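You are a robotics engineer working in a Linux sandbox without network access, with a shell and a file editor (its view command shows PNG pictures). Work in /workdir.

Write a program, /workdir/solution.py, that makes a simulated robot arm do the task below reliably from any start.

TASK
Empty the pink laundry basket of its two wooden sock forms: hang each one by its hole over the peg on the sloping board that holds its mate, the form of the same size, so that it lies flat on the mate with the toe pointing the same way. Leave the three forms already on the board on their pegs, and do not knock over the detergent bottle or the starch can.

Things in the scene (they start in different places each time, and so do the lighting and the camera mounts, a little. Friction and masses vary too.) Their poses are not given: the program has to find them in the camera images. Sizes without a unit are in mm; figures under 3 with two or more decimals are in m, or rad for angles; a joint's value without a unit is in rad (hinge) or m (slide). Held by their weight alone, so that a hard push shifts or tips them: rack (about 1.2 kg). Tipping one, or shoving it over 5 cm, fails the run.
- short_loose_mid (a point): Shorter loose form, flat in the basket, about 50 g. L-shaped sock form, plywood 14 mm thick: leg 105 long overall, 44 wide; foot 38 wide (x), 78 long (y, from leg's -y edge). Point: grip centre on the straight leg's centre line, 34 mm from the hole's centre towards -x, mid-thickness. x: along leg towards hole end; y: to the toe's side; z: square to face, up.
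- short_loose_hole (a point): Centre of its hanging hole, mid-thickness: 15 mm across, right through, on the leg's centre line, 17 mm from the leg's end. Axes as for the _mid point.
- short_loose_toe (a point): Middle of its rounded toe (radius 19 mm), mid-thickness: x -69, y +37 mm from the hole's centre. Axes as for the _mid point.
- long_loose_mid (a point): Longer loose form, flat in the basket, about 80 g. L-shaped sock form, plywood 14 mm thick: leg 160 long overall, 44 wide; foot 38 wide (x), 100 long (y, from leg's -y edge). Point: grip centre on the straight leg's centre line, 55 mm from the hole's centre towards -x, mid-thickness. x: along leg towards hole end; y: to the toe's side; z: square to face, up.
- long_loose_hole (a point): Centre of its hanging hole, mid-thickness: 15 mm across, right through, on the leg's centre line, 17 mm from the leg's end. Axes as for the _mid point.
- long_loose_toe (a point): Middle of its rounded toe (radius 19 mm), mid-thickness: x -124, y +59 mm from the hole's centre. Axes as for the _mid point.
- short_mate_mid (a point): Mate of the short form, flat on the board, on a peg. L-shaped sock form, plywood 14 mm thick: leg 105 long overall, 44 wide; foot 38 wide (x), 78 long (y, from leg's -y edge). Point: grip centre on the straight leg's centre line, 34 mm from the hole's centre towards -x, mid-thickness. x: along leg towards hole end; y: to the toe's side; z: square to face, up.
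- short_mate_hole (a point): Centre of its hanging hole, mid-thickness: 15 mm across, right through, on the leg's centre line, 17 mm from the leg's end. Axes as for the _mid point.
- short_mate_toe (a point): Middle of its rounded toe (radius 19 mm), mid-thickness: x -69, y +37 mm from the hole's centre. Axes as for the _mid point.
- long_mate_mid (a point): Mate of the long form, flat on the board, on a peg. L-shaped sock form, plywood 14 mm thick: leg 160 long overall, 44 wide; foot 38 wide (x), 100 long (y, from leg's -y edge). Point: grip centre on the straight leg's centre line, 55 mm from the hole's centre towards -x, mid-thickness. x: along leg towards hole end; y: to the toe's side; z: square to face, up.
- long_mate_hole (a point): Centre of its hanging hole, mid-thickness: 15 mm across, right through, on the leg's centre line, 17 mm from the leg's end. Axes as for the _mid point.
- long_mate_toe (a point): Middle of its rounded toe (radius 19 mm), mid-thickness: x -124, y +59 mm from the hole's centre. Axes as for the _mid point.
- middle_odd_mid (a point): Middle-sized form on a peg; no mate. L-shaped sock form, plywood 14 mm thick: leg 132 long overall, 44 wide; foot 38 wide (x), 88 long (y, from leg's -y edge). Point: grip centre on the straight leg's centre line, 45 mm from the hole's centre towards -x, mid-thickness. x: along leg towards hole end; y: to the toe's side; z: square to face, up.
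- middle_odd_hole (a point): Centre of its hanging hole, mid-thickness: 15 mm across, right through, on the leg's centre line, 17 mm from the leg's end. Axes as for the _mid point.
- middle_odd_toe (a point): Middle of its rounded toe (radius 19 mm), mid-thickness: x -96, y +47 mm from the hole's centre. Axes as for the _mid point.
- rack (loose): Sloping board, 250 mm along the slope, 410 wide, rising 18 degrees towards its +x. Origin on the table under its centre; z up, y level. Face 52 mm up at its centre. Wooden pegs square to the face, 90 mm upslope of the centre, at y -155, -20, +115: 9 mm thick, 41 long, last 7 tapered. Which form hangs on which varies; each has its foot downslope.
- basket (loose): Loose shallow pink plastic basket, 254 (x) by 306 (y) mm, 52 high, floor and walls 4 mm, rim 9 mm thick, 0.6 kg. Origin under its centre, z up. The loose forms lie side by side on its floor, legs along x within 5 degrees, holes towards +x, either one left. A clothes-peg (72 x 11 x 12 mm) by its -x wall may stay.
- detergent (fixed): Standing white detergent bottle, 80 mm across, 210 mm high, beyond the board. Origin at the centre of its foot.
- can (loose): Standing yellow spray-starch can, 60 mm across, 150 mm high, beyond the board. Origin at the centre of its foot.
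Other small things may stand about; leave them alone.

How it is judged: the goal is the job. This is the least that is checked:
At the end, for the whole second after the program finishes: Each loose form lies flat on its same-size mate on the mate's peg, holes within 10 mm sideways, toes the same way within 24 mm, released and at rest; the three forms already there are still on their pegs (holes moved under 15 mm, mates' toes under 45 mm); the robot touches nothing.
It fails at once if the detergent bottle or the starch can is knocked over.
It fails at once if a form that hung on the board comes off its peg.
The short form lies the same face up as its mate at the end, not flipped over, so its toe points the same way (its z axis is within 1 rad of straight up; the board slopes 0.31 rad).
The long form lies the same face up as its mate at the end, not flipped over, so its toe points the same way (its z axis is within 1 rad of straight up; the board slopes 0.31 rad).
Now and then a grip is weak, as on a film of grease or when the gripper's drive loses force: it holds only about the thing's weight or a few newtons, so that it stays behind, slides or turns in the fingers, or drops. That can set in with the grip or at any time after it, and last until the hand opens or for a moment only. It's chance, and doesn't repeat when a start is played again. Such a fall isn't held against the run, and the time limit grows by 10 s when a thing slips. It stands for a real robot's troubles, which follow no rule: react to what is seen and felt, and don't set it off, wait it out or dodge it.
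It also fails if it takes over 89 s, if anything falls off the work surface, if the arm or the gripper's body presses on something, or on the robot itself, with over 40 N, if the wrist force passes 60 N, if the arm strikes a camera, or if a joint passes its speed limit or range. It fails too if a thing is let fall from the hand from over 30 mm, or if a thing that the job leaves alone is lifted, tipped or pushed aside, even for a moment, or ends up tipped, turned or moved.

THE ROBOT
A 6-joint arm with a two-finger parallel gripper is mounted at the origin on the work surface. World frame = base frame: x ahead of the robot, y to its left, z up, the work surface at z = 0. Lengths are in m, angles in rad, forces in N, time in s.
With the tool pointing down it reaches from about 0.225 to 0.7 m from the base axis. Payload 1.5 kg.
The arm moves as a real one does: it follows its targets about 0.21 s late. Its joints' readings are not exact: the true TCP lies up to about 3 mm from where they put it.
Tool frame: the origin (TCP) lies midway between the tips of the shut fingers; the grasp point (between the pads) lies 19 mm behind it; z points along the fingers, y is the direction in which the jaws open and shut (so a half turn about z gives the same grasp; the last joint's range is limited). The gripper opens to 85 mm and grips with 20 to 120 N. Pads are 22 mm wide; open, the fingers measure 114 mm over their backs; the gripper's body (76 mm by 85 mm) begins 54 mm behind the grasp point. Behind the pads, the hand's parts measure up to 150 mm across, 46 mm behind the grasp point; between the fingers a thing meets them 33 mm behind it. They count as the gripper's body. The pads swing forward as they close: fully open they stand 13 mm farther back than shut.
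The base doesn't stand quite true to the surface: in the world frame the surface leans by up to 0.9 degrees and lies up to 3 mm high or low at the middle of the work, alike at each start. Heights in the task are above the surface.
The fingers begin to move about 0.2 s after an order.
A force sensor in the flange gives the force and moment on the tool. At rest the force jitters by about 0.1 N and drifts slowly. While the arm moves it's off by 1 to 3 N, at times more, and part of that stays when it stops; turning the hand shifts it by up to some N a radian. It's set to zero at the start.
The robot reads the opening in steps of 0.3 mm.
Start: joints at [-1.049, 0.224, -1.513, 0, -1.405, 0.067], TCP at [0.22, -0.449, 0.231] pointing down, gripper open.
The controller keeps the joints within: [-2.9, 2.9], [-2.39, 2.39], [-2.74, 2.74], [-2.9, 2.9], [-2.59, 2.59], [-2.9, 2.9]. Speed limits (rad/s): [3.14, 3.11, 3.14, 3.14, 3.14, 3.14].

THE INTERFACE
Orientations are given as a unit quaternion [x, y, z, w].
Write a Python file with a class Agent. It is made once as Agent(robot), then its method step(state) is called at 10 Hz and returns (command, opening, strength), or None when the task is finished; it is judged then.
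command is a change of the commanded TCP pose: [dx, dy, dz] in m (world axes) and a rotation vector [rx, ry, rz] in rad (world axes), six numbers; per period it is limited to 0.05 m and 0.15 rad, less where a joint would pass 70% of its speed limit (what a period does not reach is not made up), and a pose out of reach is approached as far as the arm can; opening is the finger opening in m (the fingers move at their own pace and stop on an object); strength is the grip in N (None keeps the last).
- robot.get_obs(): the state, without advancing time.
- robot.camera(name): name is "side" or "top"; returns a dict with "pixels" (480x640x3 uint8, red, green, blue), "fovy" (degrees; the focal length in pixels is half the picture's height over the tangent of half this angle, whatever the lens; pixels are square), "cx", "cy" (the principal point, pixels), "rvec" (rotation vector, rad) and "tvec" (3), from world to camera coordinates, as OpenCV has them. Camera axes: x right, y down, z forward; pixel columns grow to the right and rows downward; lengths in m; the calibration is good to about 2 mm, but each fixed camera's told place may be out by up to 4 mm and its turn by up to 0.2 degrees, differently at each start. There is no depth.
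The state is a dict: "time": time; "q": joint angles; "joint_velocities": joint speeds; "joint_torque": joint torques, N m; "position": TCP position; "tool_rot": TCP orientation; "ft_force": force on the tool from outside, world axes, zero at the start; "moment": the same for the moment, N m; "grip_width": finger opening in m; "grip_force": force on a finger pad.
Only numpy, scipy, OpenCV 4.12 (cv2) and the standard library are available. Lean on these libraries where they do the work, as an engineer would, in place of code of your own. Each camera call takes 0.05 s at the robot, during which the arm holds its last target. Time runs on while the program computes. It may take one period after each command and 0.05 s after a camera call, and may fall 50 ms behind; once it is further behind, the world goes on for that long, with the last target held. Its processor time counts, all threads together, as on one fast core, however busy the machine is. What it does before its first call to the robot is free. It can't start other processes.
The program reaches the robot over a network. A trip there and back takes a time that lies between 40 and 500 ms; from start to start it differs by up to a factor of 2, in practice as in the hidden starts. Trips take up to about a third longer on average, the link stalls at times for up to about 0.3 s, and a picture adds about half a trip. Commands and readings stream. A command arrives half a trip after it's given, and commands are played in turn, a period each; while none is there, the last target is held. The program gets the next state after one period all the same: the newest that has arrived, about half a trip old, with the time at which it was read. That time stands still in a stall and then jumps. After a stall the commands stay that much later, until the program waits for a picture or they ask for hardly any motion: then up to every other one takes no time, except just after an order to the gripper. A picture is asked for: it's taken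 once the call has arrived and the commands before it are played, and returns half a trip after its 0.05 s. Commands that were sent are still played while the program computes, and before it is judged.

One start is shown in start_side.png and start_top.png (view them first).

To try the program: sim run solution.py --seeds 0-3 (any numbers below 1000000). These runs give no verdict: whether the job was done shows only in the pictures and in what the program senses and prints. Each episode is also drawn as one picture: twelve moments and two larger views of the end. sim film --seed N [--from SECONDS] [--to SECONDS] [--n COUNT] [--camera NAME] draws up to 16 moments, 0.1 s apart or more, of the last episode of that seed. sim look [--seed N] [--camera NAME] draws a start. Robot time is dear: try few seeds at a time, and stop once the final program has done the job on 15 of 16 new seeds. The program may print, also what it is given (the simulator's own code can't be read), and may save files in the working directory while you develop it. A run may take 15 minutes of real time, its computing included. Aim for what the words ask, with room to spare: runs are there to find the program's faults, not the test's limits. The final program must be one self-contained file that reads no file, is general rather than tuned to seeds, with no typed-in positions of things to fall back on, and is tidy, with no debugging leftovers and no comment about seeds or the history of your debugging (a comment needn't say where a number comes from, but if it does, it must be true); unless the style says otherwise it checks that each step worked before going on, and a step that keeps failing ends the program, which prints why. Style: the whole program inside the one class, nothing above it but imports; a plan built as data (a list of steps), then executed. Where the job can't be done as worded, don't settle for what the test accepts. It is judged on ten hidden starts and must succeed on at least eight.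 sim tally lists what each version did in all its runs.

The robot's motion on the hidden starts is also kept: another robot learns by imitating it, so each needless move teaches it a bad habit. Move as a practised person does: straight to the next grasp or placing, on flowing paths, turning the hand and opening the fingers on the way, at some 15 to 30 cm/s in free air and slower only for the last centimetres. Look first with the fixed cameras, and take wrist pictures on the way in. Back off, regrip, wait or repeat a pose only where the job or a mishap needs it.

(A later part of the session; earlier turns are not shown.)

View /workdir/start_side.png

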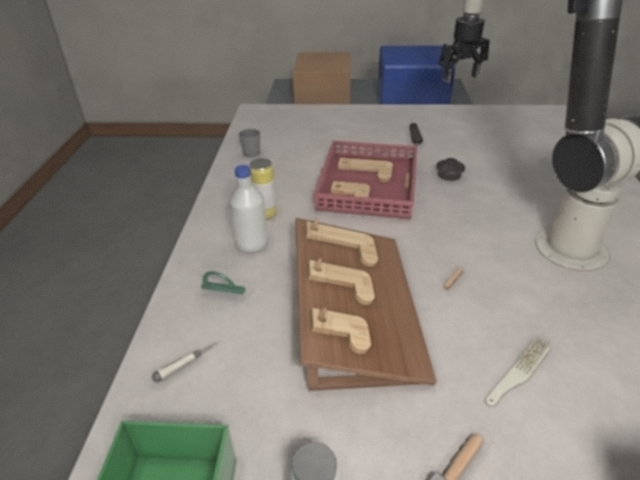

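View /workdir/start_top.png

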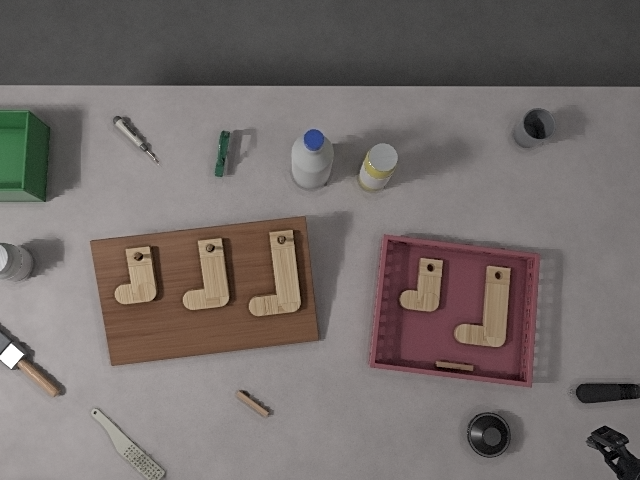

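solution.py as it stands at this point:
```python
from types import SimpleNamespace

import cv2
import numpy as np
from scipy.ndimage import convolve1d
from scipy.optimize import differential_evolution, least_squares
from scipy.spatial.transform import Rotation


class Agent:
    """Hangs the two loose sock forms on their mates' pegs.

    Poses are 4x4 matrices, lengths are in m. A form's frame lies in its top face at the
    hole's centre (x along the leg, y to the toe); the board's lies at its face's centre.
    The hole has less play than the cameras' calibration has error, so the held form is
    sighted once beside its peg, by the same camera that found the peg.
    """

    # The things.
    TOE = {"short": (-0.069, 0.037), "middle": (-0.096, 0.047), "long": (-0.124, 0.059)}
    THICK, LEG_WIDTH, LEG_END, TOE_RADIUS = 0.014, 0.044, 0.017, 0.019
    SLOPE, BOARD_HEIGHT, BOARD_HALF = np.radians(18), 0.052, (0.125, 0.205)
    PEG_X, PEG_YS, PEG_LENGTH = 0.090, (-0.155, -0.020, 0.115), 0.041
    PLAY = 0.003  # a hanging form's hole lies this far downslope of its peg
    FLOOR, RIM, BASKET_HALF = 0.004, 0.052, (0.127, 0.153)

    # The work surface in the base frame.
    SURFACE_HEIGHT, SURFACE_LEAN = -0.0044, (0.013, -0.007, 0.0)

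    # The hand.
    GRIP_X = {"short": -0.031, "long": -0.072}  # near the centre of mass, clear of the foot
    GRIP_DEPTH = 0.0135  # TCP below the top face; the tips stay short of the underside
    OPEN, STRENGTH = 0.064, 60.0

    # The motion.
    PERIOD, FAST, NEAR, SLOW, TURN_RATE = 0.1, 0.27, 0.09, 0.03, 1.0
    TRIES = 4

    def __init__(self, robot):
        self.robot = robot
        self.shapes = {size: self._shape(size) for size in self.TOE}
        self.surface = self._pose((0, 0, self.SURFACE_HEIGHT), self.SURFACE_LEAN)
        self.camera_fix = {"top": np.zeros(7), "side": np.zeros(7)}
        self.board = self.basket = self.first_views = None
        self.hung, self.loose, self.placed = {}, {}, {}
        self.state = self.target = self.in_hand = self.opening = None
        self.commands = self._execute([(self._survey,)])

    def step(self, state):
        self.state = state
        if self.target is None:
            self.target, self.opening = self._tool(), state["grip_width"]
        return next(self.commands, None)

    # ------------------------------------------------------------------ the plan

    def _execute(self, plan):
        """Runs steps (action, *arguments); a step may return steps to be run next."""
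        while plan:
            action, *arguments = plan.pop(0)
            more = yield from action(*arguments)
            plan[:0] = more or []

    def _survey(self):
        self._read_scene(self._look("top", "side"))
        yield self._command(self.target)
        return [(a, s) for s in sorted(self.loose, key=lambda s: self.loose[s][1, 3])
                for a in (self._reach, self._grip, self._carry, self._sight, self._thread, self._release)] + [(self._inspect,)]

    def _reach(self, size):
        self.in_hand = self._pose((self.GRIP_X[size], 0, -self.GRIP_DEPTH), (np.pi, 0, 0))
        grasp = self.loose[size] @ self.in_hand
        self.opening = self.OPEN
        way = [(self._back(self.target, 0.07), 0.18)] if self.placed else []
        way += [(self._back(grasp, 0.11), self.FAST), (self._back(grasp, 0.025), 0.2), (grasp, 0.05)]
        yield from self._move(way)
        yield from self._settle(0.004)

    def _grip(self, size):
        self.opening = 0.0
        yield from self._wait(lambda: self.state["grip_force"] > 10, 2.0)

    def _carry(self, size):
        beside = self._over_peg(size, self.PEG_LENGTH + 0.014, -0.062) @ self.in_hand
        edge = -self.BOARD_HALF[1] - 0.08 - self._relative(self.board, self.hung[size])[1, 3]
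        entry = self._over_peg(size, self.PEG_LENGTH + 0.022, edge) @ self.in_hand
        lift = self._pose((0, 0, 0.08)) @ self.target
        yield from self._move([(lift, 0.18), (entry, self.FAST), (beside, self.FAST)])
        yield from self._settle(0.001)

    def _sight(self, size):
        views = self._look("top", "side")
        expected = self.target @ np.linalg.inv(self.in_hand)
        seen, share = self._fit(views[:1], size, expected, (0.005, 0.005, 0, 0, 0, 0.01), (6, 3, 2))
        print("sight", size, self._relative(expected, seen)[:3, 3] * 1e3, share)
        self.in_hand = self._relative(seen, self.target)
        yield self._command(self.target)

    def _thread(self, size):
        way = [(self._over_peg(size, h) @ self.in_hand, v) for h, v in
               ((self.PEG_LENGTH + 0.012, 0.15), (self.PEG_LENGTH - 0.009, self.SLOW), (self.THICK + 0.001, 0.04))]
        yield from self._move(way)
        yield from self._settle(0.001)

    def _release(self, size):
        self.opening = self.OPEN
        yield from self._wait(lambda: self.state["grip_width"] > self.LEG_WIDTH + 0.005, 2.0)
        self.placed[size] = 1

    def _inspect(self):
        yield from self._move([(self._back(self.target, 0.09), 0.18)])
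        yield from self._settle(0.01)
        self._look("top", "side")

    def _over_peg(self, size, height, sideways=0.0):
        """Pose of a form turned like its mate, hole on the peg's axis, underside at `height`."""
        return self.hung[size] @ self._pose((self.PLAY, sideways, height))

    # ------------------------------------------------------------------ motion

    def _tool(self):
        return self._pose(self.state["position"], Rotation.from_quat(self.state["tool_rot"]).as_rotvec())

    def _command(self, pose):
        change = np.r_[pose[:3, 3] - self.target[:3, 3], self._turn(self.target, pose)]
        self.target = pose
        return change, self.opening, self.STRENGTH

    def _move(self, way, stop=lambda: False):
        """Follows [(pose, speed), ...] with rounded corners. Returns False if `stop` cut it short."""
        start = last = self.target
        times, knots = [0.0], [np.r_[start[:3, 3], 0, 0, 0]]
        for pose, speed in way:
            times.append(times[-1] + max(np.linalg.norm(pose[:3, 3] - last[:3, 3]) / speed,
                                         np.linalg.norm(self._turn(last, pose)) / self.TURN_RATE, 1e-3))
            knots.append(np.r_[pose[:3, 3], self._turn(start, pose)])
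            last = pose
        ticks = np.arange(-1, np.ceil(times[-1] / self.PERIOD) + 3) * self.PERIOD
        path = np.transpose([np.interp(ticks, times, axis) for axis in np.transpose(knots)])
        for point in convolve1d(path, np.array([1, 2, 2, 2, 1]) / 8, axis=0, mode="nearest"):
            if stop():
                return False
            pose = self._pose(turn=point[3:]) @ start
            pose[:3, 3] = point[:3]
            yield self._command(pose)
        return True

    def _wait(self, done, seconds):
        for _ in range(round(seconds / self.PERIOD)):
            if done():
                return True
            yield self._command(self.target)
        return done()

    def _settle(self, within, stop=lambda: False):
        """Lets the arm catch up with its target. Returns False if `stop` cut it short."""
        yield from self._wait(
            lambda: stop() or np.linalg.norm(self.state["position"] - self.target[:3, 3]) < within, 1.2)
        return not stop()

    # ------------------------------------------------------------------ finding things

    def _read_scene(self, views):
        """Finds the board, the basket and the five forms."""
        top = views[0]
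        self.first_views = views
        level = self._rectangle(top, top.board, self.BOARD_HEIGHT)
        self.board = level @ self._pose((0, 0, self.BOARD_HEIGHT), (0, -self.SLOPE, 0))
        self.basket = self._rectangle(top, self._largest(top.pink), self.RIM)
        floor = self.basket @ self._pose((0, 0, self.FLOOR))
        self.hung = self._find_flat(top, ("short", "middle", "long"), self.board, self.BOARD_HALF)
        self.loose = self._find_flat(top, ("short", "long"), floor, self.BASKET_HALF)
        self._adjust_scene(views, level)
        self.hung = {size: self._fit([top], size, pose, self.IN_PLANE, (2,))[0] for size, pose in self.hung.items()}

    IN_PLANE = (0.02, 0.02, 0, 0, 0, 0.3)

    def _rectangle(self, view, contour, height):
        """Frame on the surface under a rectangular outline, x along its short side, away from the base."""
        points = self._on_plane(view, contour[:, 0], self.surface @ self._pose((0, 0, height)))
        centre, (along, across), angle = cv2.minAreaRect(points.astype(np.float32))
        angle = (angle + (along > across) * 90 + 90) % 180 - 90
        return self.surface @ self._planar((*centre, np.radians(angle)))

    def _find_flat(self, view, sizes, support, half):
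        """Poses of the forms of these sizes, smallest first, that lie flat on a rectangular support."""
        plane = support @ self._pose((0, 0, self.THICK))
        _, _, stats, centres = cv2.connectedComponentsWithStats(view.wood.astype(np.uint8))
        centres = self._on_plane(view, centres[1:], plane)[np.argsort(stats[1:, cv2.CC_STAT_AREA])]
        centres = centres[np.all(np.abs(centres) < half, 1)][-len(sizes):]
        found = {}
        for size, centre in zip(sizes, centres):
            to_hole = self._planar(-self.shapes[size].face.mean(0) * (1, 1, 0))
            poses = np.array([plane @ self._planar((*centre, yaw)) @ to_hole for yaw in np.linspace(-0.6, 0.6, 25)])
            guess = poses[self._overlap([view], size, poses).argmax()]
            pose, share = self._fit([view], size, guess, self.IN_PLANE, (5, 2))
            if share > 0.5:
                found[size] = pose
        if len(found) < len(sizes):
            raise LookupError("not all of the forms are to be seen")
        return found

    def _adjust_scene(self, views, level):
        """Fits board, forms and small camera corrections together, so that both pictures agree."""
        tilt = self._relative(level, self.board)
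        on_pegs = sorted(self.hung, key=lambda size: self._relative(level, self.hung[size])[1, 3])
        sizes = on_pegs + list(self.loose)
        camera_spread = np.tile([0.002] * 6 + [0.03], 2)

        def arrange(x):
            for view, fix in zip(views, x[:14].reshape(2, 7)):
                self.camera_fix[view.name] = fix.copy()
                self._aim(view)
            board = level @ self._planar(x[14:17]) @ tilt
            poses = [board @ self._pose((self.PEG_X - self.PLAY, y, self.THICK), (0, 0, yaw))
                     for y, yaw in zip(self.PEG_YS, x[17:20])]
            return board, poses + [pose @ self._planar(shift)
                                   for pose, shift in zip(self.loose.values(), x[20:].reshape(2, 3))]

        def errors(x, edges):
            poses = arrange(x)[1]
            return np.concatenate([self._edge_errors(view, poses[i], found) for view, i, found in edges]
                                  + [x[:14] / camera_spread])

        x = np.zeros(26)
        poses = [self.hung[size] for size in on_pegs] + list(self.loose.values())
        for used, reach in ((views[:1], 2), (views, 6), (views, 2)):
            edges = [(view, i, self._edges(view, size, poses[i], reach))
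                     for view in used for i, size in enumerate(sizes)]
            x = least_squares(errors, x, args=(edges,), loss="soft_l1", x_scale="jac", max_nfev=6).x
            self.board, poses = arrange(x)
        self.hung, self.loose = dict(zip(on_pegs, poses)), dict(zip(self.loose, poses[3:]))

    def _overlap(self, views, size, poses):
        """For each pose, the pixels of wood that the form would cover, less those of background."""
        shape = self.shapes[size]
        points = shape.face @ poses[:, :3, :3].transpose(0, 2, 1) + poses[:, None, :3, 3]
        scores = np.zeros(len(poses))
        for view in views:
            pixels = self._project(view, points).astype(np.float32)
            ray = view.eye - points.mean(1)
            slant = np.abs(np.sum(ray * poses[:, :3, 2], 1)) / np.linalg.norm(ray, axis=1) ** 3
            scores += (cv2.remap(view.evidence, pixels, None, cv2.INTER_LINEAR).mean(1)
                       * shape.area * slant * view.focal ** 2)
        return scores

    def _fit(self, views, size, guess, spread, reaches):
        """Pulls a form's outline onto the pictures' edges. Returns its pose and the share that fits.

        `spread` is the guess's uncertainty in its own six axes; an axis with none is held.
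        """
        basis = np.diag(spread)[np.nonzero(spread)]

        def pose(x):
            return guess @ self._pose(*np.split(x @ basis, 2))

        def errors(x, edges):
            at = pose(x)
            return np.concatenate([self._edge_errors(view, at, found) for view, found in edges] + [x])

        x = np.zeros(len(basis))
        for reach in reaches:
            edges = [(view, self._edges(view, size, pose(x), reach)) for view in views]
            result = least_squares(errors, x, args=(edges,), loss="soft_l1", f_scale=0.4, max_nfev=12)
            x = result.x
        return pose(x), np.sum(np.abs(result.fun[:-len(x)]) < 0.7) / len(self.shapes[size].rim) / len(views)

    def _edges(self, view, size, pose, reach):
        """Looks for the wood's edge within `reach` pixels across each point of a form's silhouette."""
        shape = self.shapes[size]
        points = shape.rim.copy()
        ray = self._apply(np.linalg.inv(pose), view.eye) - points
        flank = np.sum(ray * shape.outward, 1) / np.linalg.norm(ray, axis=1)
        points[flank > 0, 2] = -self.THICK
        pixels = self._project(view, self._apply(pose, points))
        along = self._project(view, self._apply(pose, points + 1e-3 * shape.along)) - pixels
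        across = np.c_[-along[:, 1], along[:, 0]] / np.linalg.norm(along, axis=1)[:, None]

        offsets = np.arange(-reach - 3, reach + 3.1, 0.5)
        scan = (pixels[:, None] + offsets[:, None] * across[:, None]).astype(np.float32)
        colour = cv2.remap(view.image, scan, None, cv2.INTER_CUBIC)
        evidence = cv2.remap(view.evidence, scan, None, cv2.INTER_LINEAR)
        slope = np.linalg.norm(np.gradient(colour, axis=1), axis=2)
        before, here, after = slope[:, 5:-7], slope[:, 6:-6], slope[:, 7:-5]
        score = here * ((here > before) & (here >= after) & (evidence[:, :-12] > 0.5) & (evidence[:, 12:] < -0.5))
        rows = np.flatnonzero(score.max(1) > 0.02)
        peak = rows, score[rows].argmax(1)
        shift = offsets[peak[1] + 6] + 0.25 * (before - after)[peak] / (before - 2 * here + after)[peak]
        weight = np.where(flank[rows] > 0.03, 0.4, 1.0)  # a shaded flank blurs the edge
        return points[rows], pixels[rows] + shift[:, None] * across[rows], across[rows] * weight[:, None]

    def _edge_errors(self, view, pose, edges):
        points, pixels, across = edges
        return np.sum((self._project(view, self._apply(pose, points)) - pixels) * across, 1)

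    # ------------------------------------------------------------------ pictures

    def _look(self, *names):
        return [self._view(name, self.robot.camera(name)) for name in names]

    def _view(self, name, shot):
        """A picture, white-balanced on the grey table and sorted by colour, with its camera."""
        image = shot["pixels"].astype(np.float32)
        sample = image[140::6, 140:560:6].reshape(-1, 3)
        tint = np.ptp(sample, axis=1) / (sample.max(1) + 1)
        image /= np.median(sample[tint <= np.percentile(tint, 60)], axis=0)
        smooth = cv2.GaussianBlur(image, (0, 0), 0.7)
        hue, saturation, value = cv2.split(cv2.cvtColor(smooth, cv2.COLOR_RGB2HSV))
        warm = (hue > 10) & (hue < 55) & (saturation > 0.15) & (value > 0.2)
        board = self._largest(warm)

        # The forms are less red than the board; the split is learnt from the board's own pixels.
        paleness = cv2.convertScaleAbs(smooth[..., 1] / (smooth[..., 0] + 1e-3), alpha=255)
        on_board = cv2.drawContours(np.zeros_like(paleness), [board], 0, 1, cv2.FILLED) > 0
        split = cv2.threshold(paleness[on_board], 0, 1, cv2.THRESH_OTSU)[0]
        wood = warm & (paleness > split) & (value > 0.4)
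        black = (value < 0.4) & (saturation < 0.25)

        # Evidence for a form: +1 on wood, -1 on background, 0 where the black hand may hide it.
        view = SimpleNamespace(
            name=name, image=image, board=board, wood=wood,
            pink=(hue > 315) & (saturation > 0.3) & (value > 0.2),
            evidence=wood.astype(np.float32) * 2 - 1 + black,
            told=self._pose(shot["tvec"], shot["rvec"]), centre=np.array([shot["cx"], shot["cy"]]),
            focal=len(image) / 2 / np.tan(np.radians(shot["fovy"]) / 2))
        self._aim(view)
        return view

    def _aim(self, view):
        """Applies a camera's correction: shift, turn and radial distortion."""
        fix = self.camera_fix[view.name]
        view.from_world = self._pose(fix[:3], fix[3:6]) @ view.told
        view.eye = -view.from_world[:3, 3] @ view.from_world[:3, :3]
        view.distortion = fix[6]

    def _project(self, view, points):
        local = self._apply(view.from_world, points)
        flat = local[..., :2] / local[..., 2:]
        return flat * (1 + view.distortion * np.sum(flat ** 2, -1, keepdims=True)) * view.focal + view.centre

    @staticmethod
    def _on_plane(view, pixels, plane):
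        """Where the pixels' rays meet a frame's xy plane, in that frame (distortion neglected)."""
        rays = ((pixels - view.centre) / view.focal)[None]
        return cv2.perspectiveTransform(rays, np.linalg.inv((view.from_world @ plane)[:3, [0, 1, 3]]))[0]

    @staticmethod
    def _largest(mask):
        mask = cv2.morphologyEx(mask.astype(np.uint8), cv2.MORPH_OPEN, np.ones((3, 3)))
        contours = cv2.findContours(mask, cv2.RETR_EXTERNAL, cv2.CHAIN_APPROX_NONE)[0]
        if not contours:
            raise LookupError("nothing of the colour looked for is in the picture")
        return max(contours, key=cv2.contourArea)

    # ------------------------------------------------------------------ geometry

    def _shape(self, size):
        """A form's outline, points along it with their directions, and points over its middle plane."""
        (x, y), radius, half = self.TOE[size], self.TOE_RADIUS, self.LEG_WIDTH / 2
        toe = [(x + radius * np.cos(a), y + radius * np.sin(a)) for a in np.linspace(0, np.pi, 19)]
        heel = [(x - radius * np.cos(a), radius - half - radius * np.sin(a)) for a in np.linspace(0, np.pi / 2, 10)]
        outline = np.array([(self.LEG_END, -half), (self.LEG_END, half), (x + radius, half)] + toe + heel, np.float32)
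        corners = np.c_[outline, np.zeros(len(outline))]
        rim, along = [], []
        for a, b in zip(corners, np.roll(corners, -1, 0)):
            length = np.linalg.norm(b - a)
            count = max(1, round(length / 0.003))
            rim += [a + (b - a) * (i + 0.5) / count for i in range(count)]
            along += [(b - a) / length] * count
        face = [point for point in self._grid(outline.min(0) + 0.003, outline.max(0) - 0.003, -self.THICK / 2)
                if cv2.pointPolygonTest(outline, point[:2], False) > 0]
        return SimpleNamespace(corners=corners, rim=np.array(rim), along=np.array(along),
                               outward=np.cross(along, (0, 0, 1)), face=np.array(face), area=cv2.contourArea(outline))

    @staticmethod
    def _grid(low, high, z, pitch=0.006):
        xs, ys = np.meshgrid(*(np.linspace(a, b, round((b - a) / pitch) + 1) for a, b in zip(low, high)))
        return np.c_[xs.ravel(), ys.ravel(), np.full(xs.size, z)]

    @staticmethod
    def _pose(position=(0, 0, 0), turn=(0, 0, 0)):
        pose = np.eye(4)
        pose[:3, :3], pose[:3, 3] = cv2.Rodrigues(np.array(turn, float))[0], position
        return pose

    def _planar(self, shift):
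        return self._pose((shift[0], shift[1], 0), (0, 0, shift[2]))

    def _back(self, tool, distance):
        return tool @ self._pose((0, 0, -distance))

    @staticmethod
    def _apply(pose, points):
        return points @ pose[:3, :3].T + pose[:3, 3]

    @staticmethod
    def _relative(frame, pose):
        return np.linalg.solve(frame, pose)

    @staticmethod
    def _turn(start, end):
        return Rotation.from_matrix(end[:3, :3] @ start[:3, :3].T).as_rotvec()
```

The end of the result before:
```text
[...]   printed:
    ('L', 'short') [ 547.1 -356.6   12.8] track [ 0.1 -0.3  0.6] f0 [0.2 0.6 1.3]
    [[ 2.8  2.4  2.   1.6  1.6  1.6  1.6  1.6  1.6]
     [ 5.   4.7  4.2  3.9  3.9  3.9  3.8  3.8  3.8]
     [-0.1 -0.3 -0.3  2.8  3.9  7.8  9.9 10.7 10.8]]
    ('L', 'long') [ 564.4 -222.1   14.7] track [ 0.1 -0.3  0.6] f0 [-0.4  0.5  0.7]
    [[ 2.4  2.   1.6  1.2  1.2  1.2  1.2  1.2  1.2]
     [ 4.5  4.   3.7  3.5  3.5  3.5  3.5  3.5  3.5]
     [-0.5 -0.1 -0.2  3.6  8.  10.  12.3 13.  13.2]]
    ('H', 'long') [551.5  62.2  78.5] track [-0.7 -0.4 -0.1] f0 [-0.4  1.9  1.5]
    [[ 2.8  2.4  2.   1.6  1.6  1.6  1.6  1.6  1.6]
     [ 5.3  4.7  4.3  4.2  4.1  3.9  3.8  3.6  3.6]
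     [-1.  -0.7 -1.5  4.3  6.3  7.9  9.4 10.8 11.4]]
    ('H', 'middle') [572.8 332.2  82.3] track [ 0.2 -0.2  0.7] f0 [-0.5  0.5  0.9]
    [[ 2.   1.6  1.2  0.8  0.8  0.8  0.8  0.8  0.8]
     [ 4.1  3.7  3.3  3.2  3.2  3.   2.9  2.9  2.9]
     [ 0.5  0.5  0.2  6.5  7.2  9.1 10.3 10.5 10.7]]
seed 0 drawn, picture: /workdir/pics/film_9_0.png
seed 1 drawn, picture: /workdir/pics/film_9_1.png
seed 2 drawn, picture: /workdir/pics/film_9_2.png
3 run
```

```bash
cd /workdir; python3 - <<'E'
s=open('solution.py').read()
s=s.replace('''    # The work surface in the base frame.
    SURFACE_HEIGHT, SURFACE_LEAN = -0.0044, (0.013, -0.007, 0.0)
''','''    # The cell's calibration, measured with both cameras and by touch.
    SURFACE_HEIGHT, SURFACE_LEAN = -0.004, (0.011, -0.007, 0.0)
    TCP_ERROR = (0.0, 0.0, -0.003)  # the true TCP less its reading
''')
s=s.replace('''return self._pose(self.state["position"], Rotation''','''return self._pose(self.state["position"] + self.TCP_ERROR, Rotation''')
s=s.replace('''np.linalg.norm(self.state["position"] - self.target[:3, 3])''','np.linalg.norm((self._tool() - self.target)[:3, 3])')
s=s.replace("_settle(0.001)","_settle(0.002)")
open('solution.py','w').write(s)
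E
cat > log_tail.py <<'E'

import pickle as _pk, time as _t
Base=Agent
class Agent(Base):
    def __init__(s,robot):
        s.rec={'shots':[],'log':[]}
        class R:
            @staticmethod
            def camera(n):
                c=robot.camera(n);s.rec['shots'].append(dict(name=n,shot=c,t=s.state['time'],target=s.target,in_hand=s.in_hand,phase=s.phase));return c
        super().__init__(R);s.fn='/workdir/data/r%d.pkl'%(_t.time_ns()%10**12)
    def step(s,st):
        r=super().step(st);s.rec['log'].append((st,s.target,s.opening,s.phase))
        if r is None or len(s.rec['log'])%50==0:
            _pk.dump(s.rec,open(s.fn,'wb'))
        if len(s.rec['log'])==1: print('FILE',s.fn)
        return r
def _wrap(n):
    def f(s,*a):
        s.phase=(n,)+tuple(x for x in a if isinstance(x,str));print('%s@%.1f'%(n[1:],s.state['time']),end=' ');return (yield from getattr(Base,n)(s,*a))
    return f
for _n in '_survey _reach _grip _carry _sight _thread _release _inspect _set_down _find_again'.split():
    if hasattr(Base,_n): setattr(Agent,_n,_wrap(_n))
E
cat > go.sh <<'E'
cat solution.py log_tail.py $2 > dev.py; sim run dev.py --seeds $1 | tee last.txt
python3 - <<'P'
import re,os
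for m in re.finditer(r'seed (\d+): .*?FILE (\S+)',open('last.txt').read(),re.S):
    if os.path.exists(m[2]): os.rename(m[2],f'data/run{m[1]}.pkl')
P
E
bash go.sh 0-2
```

```text
seed 0: ran (23.01 s, 0.19 s of it while the program computed)
  peaks (forces smoothed over 0.04 s; joint_speed as a share of its limit): {'wrist_N': 20.8, 'joint_speed': 0.24}
  printed:
    survey@0.0 FILE /workdir/data/r686140045001.pkl
    reach@0.6 grip@3.3 carry@3.8 sight@7.0 sight short [-2.45040547  1.00287475  0.        ] 0.23423423423423423
    thread@7.4 release@9.5 reach@9.9 grip@13.4 carry@13.9 sight@17.2 sight long [-1.58020867e+00  5.99626099e+00  2.63443397e-14] 0.34355828220858897
    thread@17.7 release@19.8 inspect@20.2 
seed 1: ran (23.54 s, 0.18 s of it while the program computed)
  peaks (forces smoothed over 0.04 s; joint_speed as a share of its limit): {'wrist_N': 20.43, 'joint_speed': 0.23}
  printed:
    survey@0.0 FILE /workdir/data/r686137691179.pkl
    reach@0.7 grip@3.5 carry@4.1 sight@7.2 sight short [9.24994756e-01 6.33930084e+00 6.58121575e-15] 0.3153153153153153
    thread@7.9 release@10.0 reach@10.5 grip@13.7 carry@14.3 sight@17.3 sight long [-8.50991307e-01  2.68829492e+00  2.63248630e-14] 0.18404907975460122
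    thread@17.9 release@20.1 inspect@20.6 
seed 2: ran (25.07 s, 0.18 s of it while the program computed)
  peaks (forces smoothed over 0.04 s; joint_speed as a share of its limit): {'wrist_N': 20.46, 'joint_speed': 0.27}
  printed:
    survey@0.0 FILE /workdir/data/r686137663699.pkl
    reach@0.8 grip@3.7 carry@4.3 sight@7.6 sight short [-2.91918113e+00  3.35586024e+00 -2.63423827e-14] 0.2972972972972973
    thread@8.2 release@10.4 reach@10.9 grip@14.4 carry@15.0 sight@17.5 sight long [3.40999757e+00 3.07539695e+00 2.63423827e-14] 0.4171779141104294
    thread@18.2 release@21.4 inspect@21.9 
seed 0 drawn, picture: /workdir/pics/film_12_0.png
seed 1 drawn, picture: /workdir/pics/film_12_1.png
seed 2 drawn, picture: /workdir/pics/film_12_2.png
3 run
```

```bash
cd /workdir; cat > show.py <<'E'
import pickle,sys,numpy as np,cv2
from solution import Agent
def load(seed):
    r=pickle.load(open(f'data/run{seed}.pkl','rb'));a=Agent(None);S=r['shots']
    a._read_scene([a._view(s['name'],s['shot']) for s in S[:2]]);return r,a,S
def crop(a,v,s,c,poses=(),size=None,R=60,z=4):
    u=a._project(v,c);M=np.array([[z,0,R*z-u[0]*z],[0,z,R*z-u[1]*z]]);im=cv2.warpAffine(s['shot']['pixels'][...,::-1].copy(),M,(2*R*z,2*R*z),flags=cv2.INTER_CUBIC)
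    for p in poses:
        for q in a._project(v,a._apply(p,a.shapes[size].rim[::2])): cv2.circle(im,tuple((M@[*q,1]).round().astype(int)),1,(0,255,0),-1)
    return im
def sheet(ims,n,fn='pics/z.png'):
    ims=ims+[ims[0]*0]*(-len(ims)%n);cv2.imwrite(fn,np.vstack([np.hstack(ims[i:i+n]) for i in range(0,len(ims),n)]))
if __name__=='__main__':
    ims=[];end=[]
    for seed in sys.argv[1:]:
        r,a,S=load(seed)
        for s in S[2:]:
            v=a._view(s['name'],s['shot'])
            if s['phase'][0]=='_sight':
                e=s['target']@np.linalg.inv(s['in_hand']);ims.append(crop(a,v,s,s['target'][:3,3],[e],s['phase'][1]))
            else: end.append(crop(a,v,s,a.board[:3,3],R=120,z=2))
    sheet(ims+end,4)
E
cat > tr.py <<'E'
import pickle,sys,numpy as np
np.set_printoptions(precision=1,suppress=True,linewidth=170)
r=pickle.load(open(f'data/run{sys.argv[1]}.pkl','rb'))
for st,T,o,ph in r['log']:
    if float(sys.argv[2])<=st['time']<=float(sys.argv[3]): print('%.2f'%st['time'],ph[0],T[:3,3]*1e3,(st['position']-T[:3,3])*1e3-[0,0,3],st['ft_force'],'%.1f %.1f'%(st['grip_width']*1e3,st['grip_force']))
E
python3 show.py 0 1 2; python3 tr.py 0 2.8 10.5
```

View /workdir/pics/z.png

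```text
2.88 _reach [ 523.7 -371.     1.9] [ 0.2 -1.1 20.3] [-4.4 -1.3 -0. ] 63.8 0.0
2.97 _reach [ 523.7 -371.     0.5] [ 0.3 -0.9 15.9] [-4.4 -0.4  0.5] 63.8 0.0
3.08 _reach [ 523.7 -371.     0.1] [ 0.3 -0.7 10.4] [-3.9 -0.5 -0. ] 63.8 0.0
3.18 _reach [ 523.7 -371.     0.1] [ 0.2 -0.5  6. ] [-4.7 -1.5 -0.2] 63.8 0.0
3.28 _grip [ 523.7 -371.     0.1] [ 0.2 -0.4  3.2] [-4.8 -0.9  0.5] 63.8 0.0
3.38 _grip [ 523.7 -371.     0.1] [ 0.2 -0.3  1.7] [-5.  -1.1  0.1] 63.8 0.0
3.48 _grip [ 523.7 -371.     0.1] [ 0.2 -0.3  1.1] [-5.4 -0.7  0.5] 63.8 0.0
3.58 _grip [ 523.7 -371.     0.1] [ 0.2 -0.3  0.9] [-5.3 -0.8  0.4] 63.5 0.0
3.68 _grip [ 523.7 -371.     0.1] [ 0.2 -0.4  0.8] [-5.9 -1.8  1. ] 49.6 0.6
3.78 _carry [ 523.7 -371.     2.3] [ 0.6 -0.6 -1.1] [-5.4  0.2 18.7] 42.3 64.5
3.88 _carry [ 523.7 -371.     9.1] [ 0.6 -0.6 -7.8] [-5.4  0.4 19.2] 42.3 64.5
3.98 _carry [ 523.7 -371.    20.3] [  0.6  -0.6 -19.1] [-5.3  0.3 19.2] 42.3 64.5
4.08 _carry [ 523.7 -371.    36.1] [  0.6  -0.6 -34.8] [-5.4  0.5 19.2] 42.3 64.5
4.17 _carry [ 523.9 -369.1   53.1] [  0.4  -2.4 -51.8] [-4.6 -1.2  3.3] 42.3 62.8
4.28 _carry [ 524.5 -362.1   67.5] [ -2.9  -7.6 -62.3] [-4.6 -0.9 -2.1] 42.3 62.3
4.37 _carry [ 525.6 -348.5   78.5] [ -5.3 -20.4 -64. ] [-5.9 -0.7 -2.6] 42.3 62.3
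4.48 _carry [ 527.4 -328.2   86.1] [ -4.9 -41.4 -50.9] [-5.1 -0.4 -1.1] 42.3 62.3
4.58 _carry [ 529.5 -303.1   91.2] [ -5.1 -64.6 -39.6] [-5.4 -0.9 -2.4] 42.3 62.3
4.67 _carry [ 531.7 -276.6   95.6] [ -3.2 -85.4 -26.7] [-4.3 -2.4 -0.5] 42.3 62.3
4.78 _carry [ 534.  -250.    99.9] [ -6.1 -97.1 -20.1] [-5.7 -2.7 -0.5] 42.3 62.3
4.88 _carry [ 536.3 -223.5  104.3] [  -6.6 -102.3  -16.1] [-4.3 -2.3 -0.3] 42.3 62.3
4.98 _carry [ 538.5 -196.9  108.6] [  -6.7 -105.1  -14.5] [-3.8 -2.3 -0.2] 42.3 62.3
5.08 _carry [ 540.8 -170.4  113. ] [  -6.9 -108.1  -14.2] [-5.1 -2.7 -2. ] 42.3 62.3
5.18 _carry [ 543.  -143.8  117.3] [  -6.7 -106.2  -13.5] [-5.5 -3.4 -1.8] 42.3 62.3
5.28 _carry [ 545.3 -117.3  121.6] [  -6.7 -106.3  -13.3] [-4.4 -2.3 -2. ] 42.3 62.3
5.38 _carry [547.7 -90.7 125. ] [  -6.9 -106.2  -12.3] [-5.  -1.1 -1.4] 42.3 62.3
5.48 _carry [550.3 -64.  127.2] [  -7.  -105.5  -10.3] [-5.2 -2.7 -1.9] 42.3 62.3
5.58 _carry [553.1 -37.3 128.2] [  -7.5 -105.    -7. ] [-5.9 -1.9 -1.3] 42.3 62.3
5.68 _carry [556.  -10.5 128. ] [  -8.4 -105.3   -2.9] [-4.8 -1.7 -1.2] 42.3 62.3
5.78 _carry [559.1  16.4 127.3] [  -9.4 -107.8    0.8] [-5.1 -2.7 -1.9] 42.3 62.3
5.88 _carry [562.1  43.2 126.7] [  -9.7 -105.8    3.9] [-5.  -3.2 -0.7] 42.3 62.3
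5.97 _carry [565.2  70.  126. ] [ -10.4 -108.2    5.6] [-4.7 -2.2 -1. ] 42.3 62.3
6.07 _carry [568.   94.5 125.4] [ -10.5 -108.2    7. ] [-4.5 -1.  -1.5] 42.3 62.3
6.18 _carry [570.1 113.4 124.9] [-11.3 -96.    7.4] [-5.6 -2.3 -1.5] 42.3 62.3
6.28 _carry [571.5 125.5 124.6] [-10.2 -81.5   6.5] [-6.4 -2.1 -2. ] 42.3 62.3
6.38 _carry [572.1 131.  124.5] [ -6.4 -60.8   6.7] [-5.2 -2.2 -1.7] 42.3 62.3
6.48 _carry [572.2 132.  124.5] [ -4.  -38.8   6.2] [-5.7 -2.  -1.8] 42.3 62.3
6.58 _carry [572.2 132.  124.5] [ -2.4 -22.    5.6] [-5.4 -1.3 -1.9] 42.3 62.3
6.67 _carry [572.2 132.  124.5] [-1.2 -9.8  5.1] [-5.2 -1.  -1.6] 42.3 62.3
6.78 _carry [572.2 132.  124.5] [-0.4 -3.8  3.5] [-5.6 -1.7 -2.1] 42.3 62.3
6.88 _carry [572.2 132.  124.5] [-0.2 -1.5  1.9] [-5.1 -1.2 -1.8] 42.3 62.3
6.97 _sight [572.2 132.  124.5] [-0.1 -1.   1.3] [-5.4 -1.5 -1.5] 42.3 62.3
7.43 _thread [572.5 133.9 124.4] [-0.2 -2.2  0.6] [-5.1 -1.8 -1.9] 42.3 62.3
7.53 _thread [573.3 139.5 124.4] [-1.  -7.7  0.6] [-5.  -1.7 -2. ] 42.3 62.3
7.63 _thread [574.7 148.7 124.4] [ -2.4 -16.9   0.7] [-5.  -1.7 -1.9] 42.3 62.3
7.73 _thread [576.7 161.7 124.3] [ -4.2 -28.8   0.8] [-4.9 -1.4 -2.2] 42.3 62.3
7.83 _thread [578.7 174.8 123.9] [ -5.8 -39.    1.2] [-5.  -2.2 -2.1] 42.3 62.3
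7.93 _thread [580.5 184.3 122.8] [ -6.4 -41.5   2.3] [-4.9 -1.4 -2.1] 42.3 62.3
8.03 _thread [582.  190.1 121. ] [ -6.3 -37.2   4.1] [-4.9 -2.4 -2.2] 42.3 62.3
8.12 _thread [583.1 192.2 118.6] [ -5.7 -28.4   6.2] [-5.7 -1.6 -1.5] 42.3 62.3
8.22 _thread [584.  192.2 115.7] [ -4.9 -17.6   8.3] [-5.8 -1.5 -1.1] 42.3 62.3
8.33 _thread [585.  192.2 112.9] [-4.2 -8.5  9.7] [-5.  -2.9 -0.9] 42.3 62.3
8.43 _thread [585.9 192.1 110.1] [-4.  -3.9 10.8] [-5.3 -1.8 -1.5] 42.3 62.3
8.53 _thread [586.9 192.1 107.1] [-4.6 -1.9 11. ] [-4.7 -1.1 -2. ] 42.3 62.3
8.62 _thread [588.  192.  103.9] [-5.5 -1.8 11.5] [-5.4 -2.7 -2.2] 42.3 62.3
8.73 _thread [589.1 191.9 100.5] [-4.9 -0.7 12.2] [-4.5 -1.5 -1.4] 42.3 62.3
8.83 _thread [590.3 191.8  96.8] [-5.   0.1 13.2] [-5.4 -1.4 -1.8] 42.3 62.3
8.93 _thread [591.5 191.8  93.4] [-5.1  0.7 14.1] [-5.4 -1.8 -1.1] 42.3 62.3
9.03 _thread [592.3 191.7  90.7] [-5.1  0.9 13.4] [-6.1 -5.7 -0.2] 42.3 62.4
9.13 _thread [592.9 191.7  89. ] [-4.6  1.6 11.7] [-5.9 -4.3 -0.6] 42.3 62.4
9.22 _thread [593.2 191.7  88.2] [-3.7  1.4  9.5] [-5.9 -3.7 -1.2] 42.3 62.4
9.32 _thread [593.2 191.7  88. ] [-2.1  1.2  6.2] [-4.9 -1.2 -1.4] 42.3 62.3
9.43 _thread [593.2 191.7  88. ] [-1.1  0.7  3.5] [-5.5 -1.5 -1.7] 42.3 62.3
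9.53 _release [593.2 191.7  88. ] [-0.5  0.3  1.9] [-4.6 -1.8 -2.2] 42.3 62.3
9.62 _release [593.2 191.7  88. ] [-0.2  0.   1.1] [-5.  -1.6 -1.5] 42.3 62.3
9.73 _release [593.2 191.7  88. ] [ 0.  -0.1  0.8] [-5.3 -2.  -1.8] 42.3 62.3
9.82 _release [593.2 191.7  88. ] [ 0.1 -0.2  0.7] [-5.2 -2.3 -1.7] 42.3 62.3
9.93 _reach [592.5 191.7  90.2] [ 0.9 -0.2 -1.4] [-5.5 -2.1 -1. ] 50.7 0.0
10.02 _reach [590.4 191.8  96.6] [ 3.  -0.4 -7.8] [-5.6 -2.3 -0.7] 62.5 0.0
10.13 _reach [586.9 192.1 107.2] [  6.5  -0.6 -18.5] [-5.2 -2.3 -0.9] 63.8 0.0
10.23 _reach [581.9 192.  121.9] [ 11.4  -0.5 -33.2] [-5.3 -2.2 -0.8] 63.8 0.0
10.32 _reach [576.7 188.2 136. ] [ 16.7   3.2 -47.2] [-5.3 -2.  -1.1] 63.8 0.0
10.42 _reach [572.2 177.7 145.1] [ 20.3  12.9 -53.2] [-5.  -1.3 -2. ] 63.8 0.0
```

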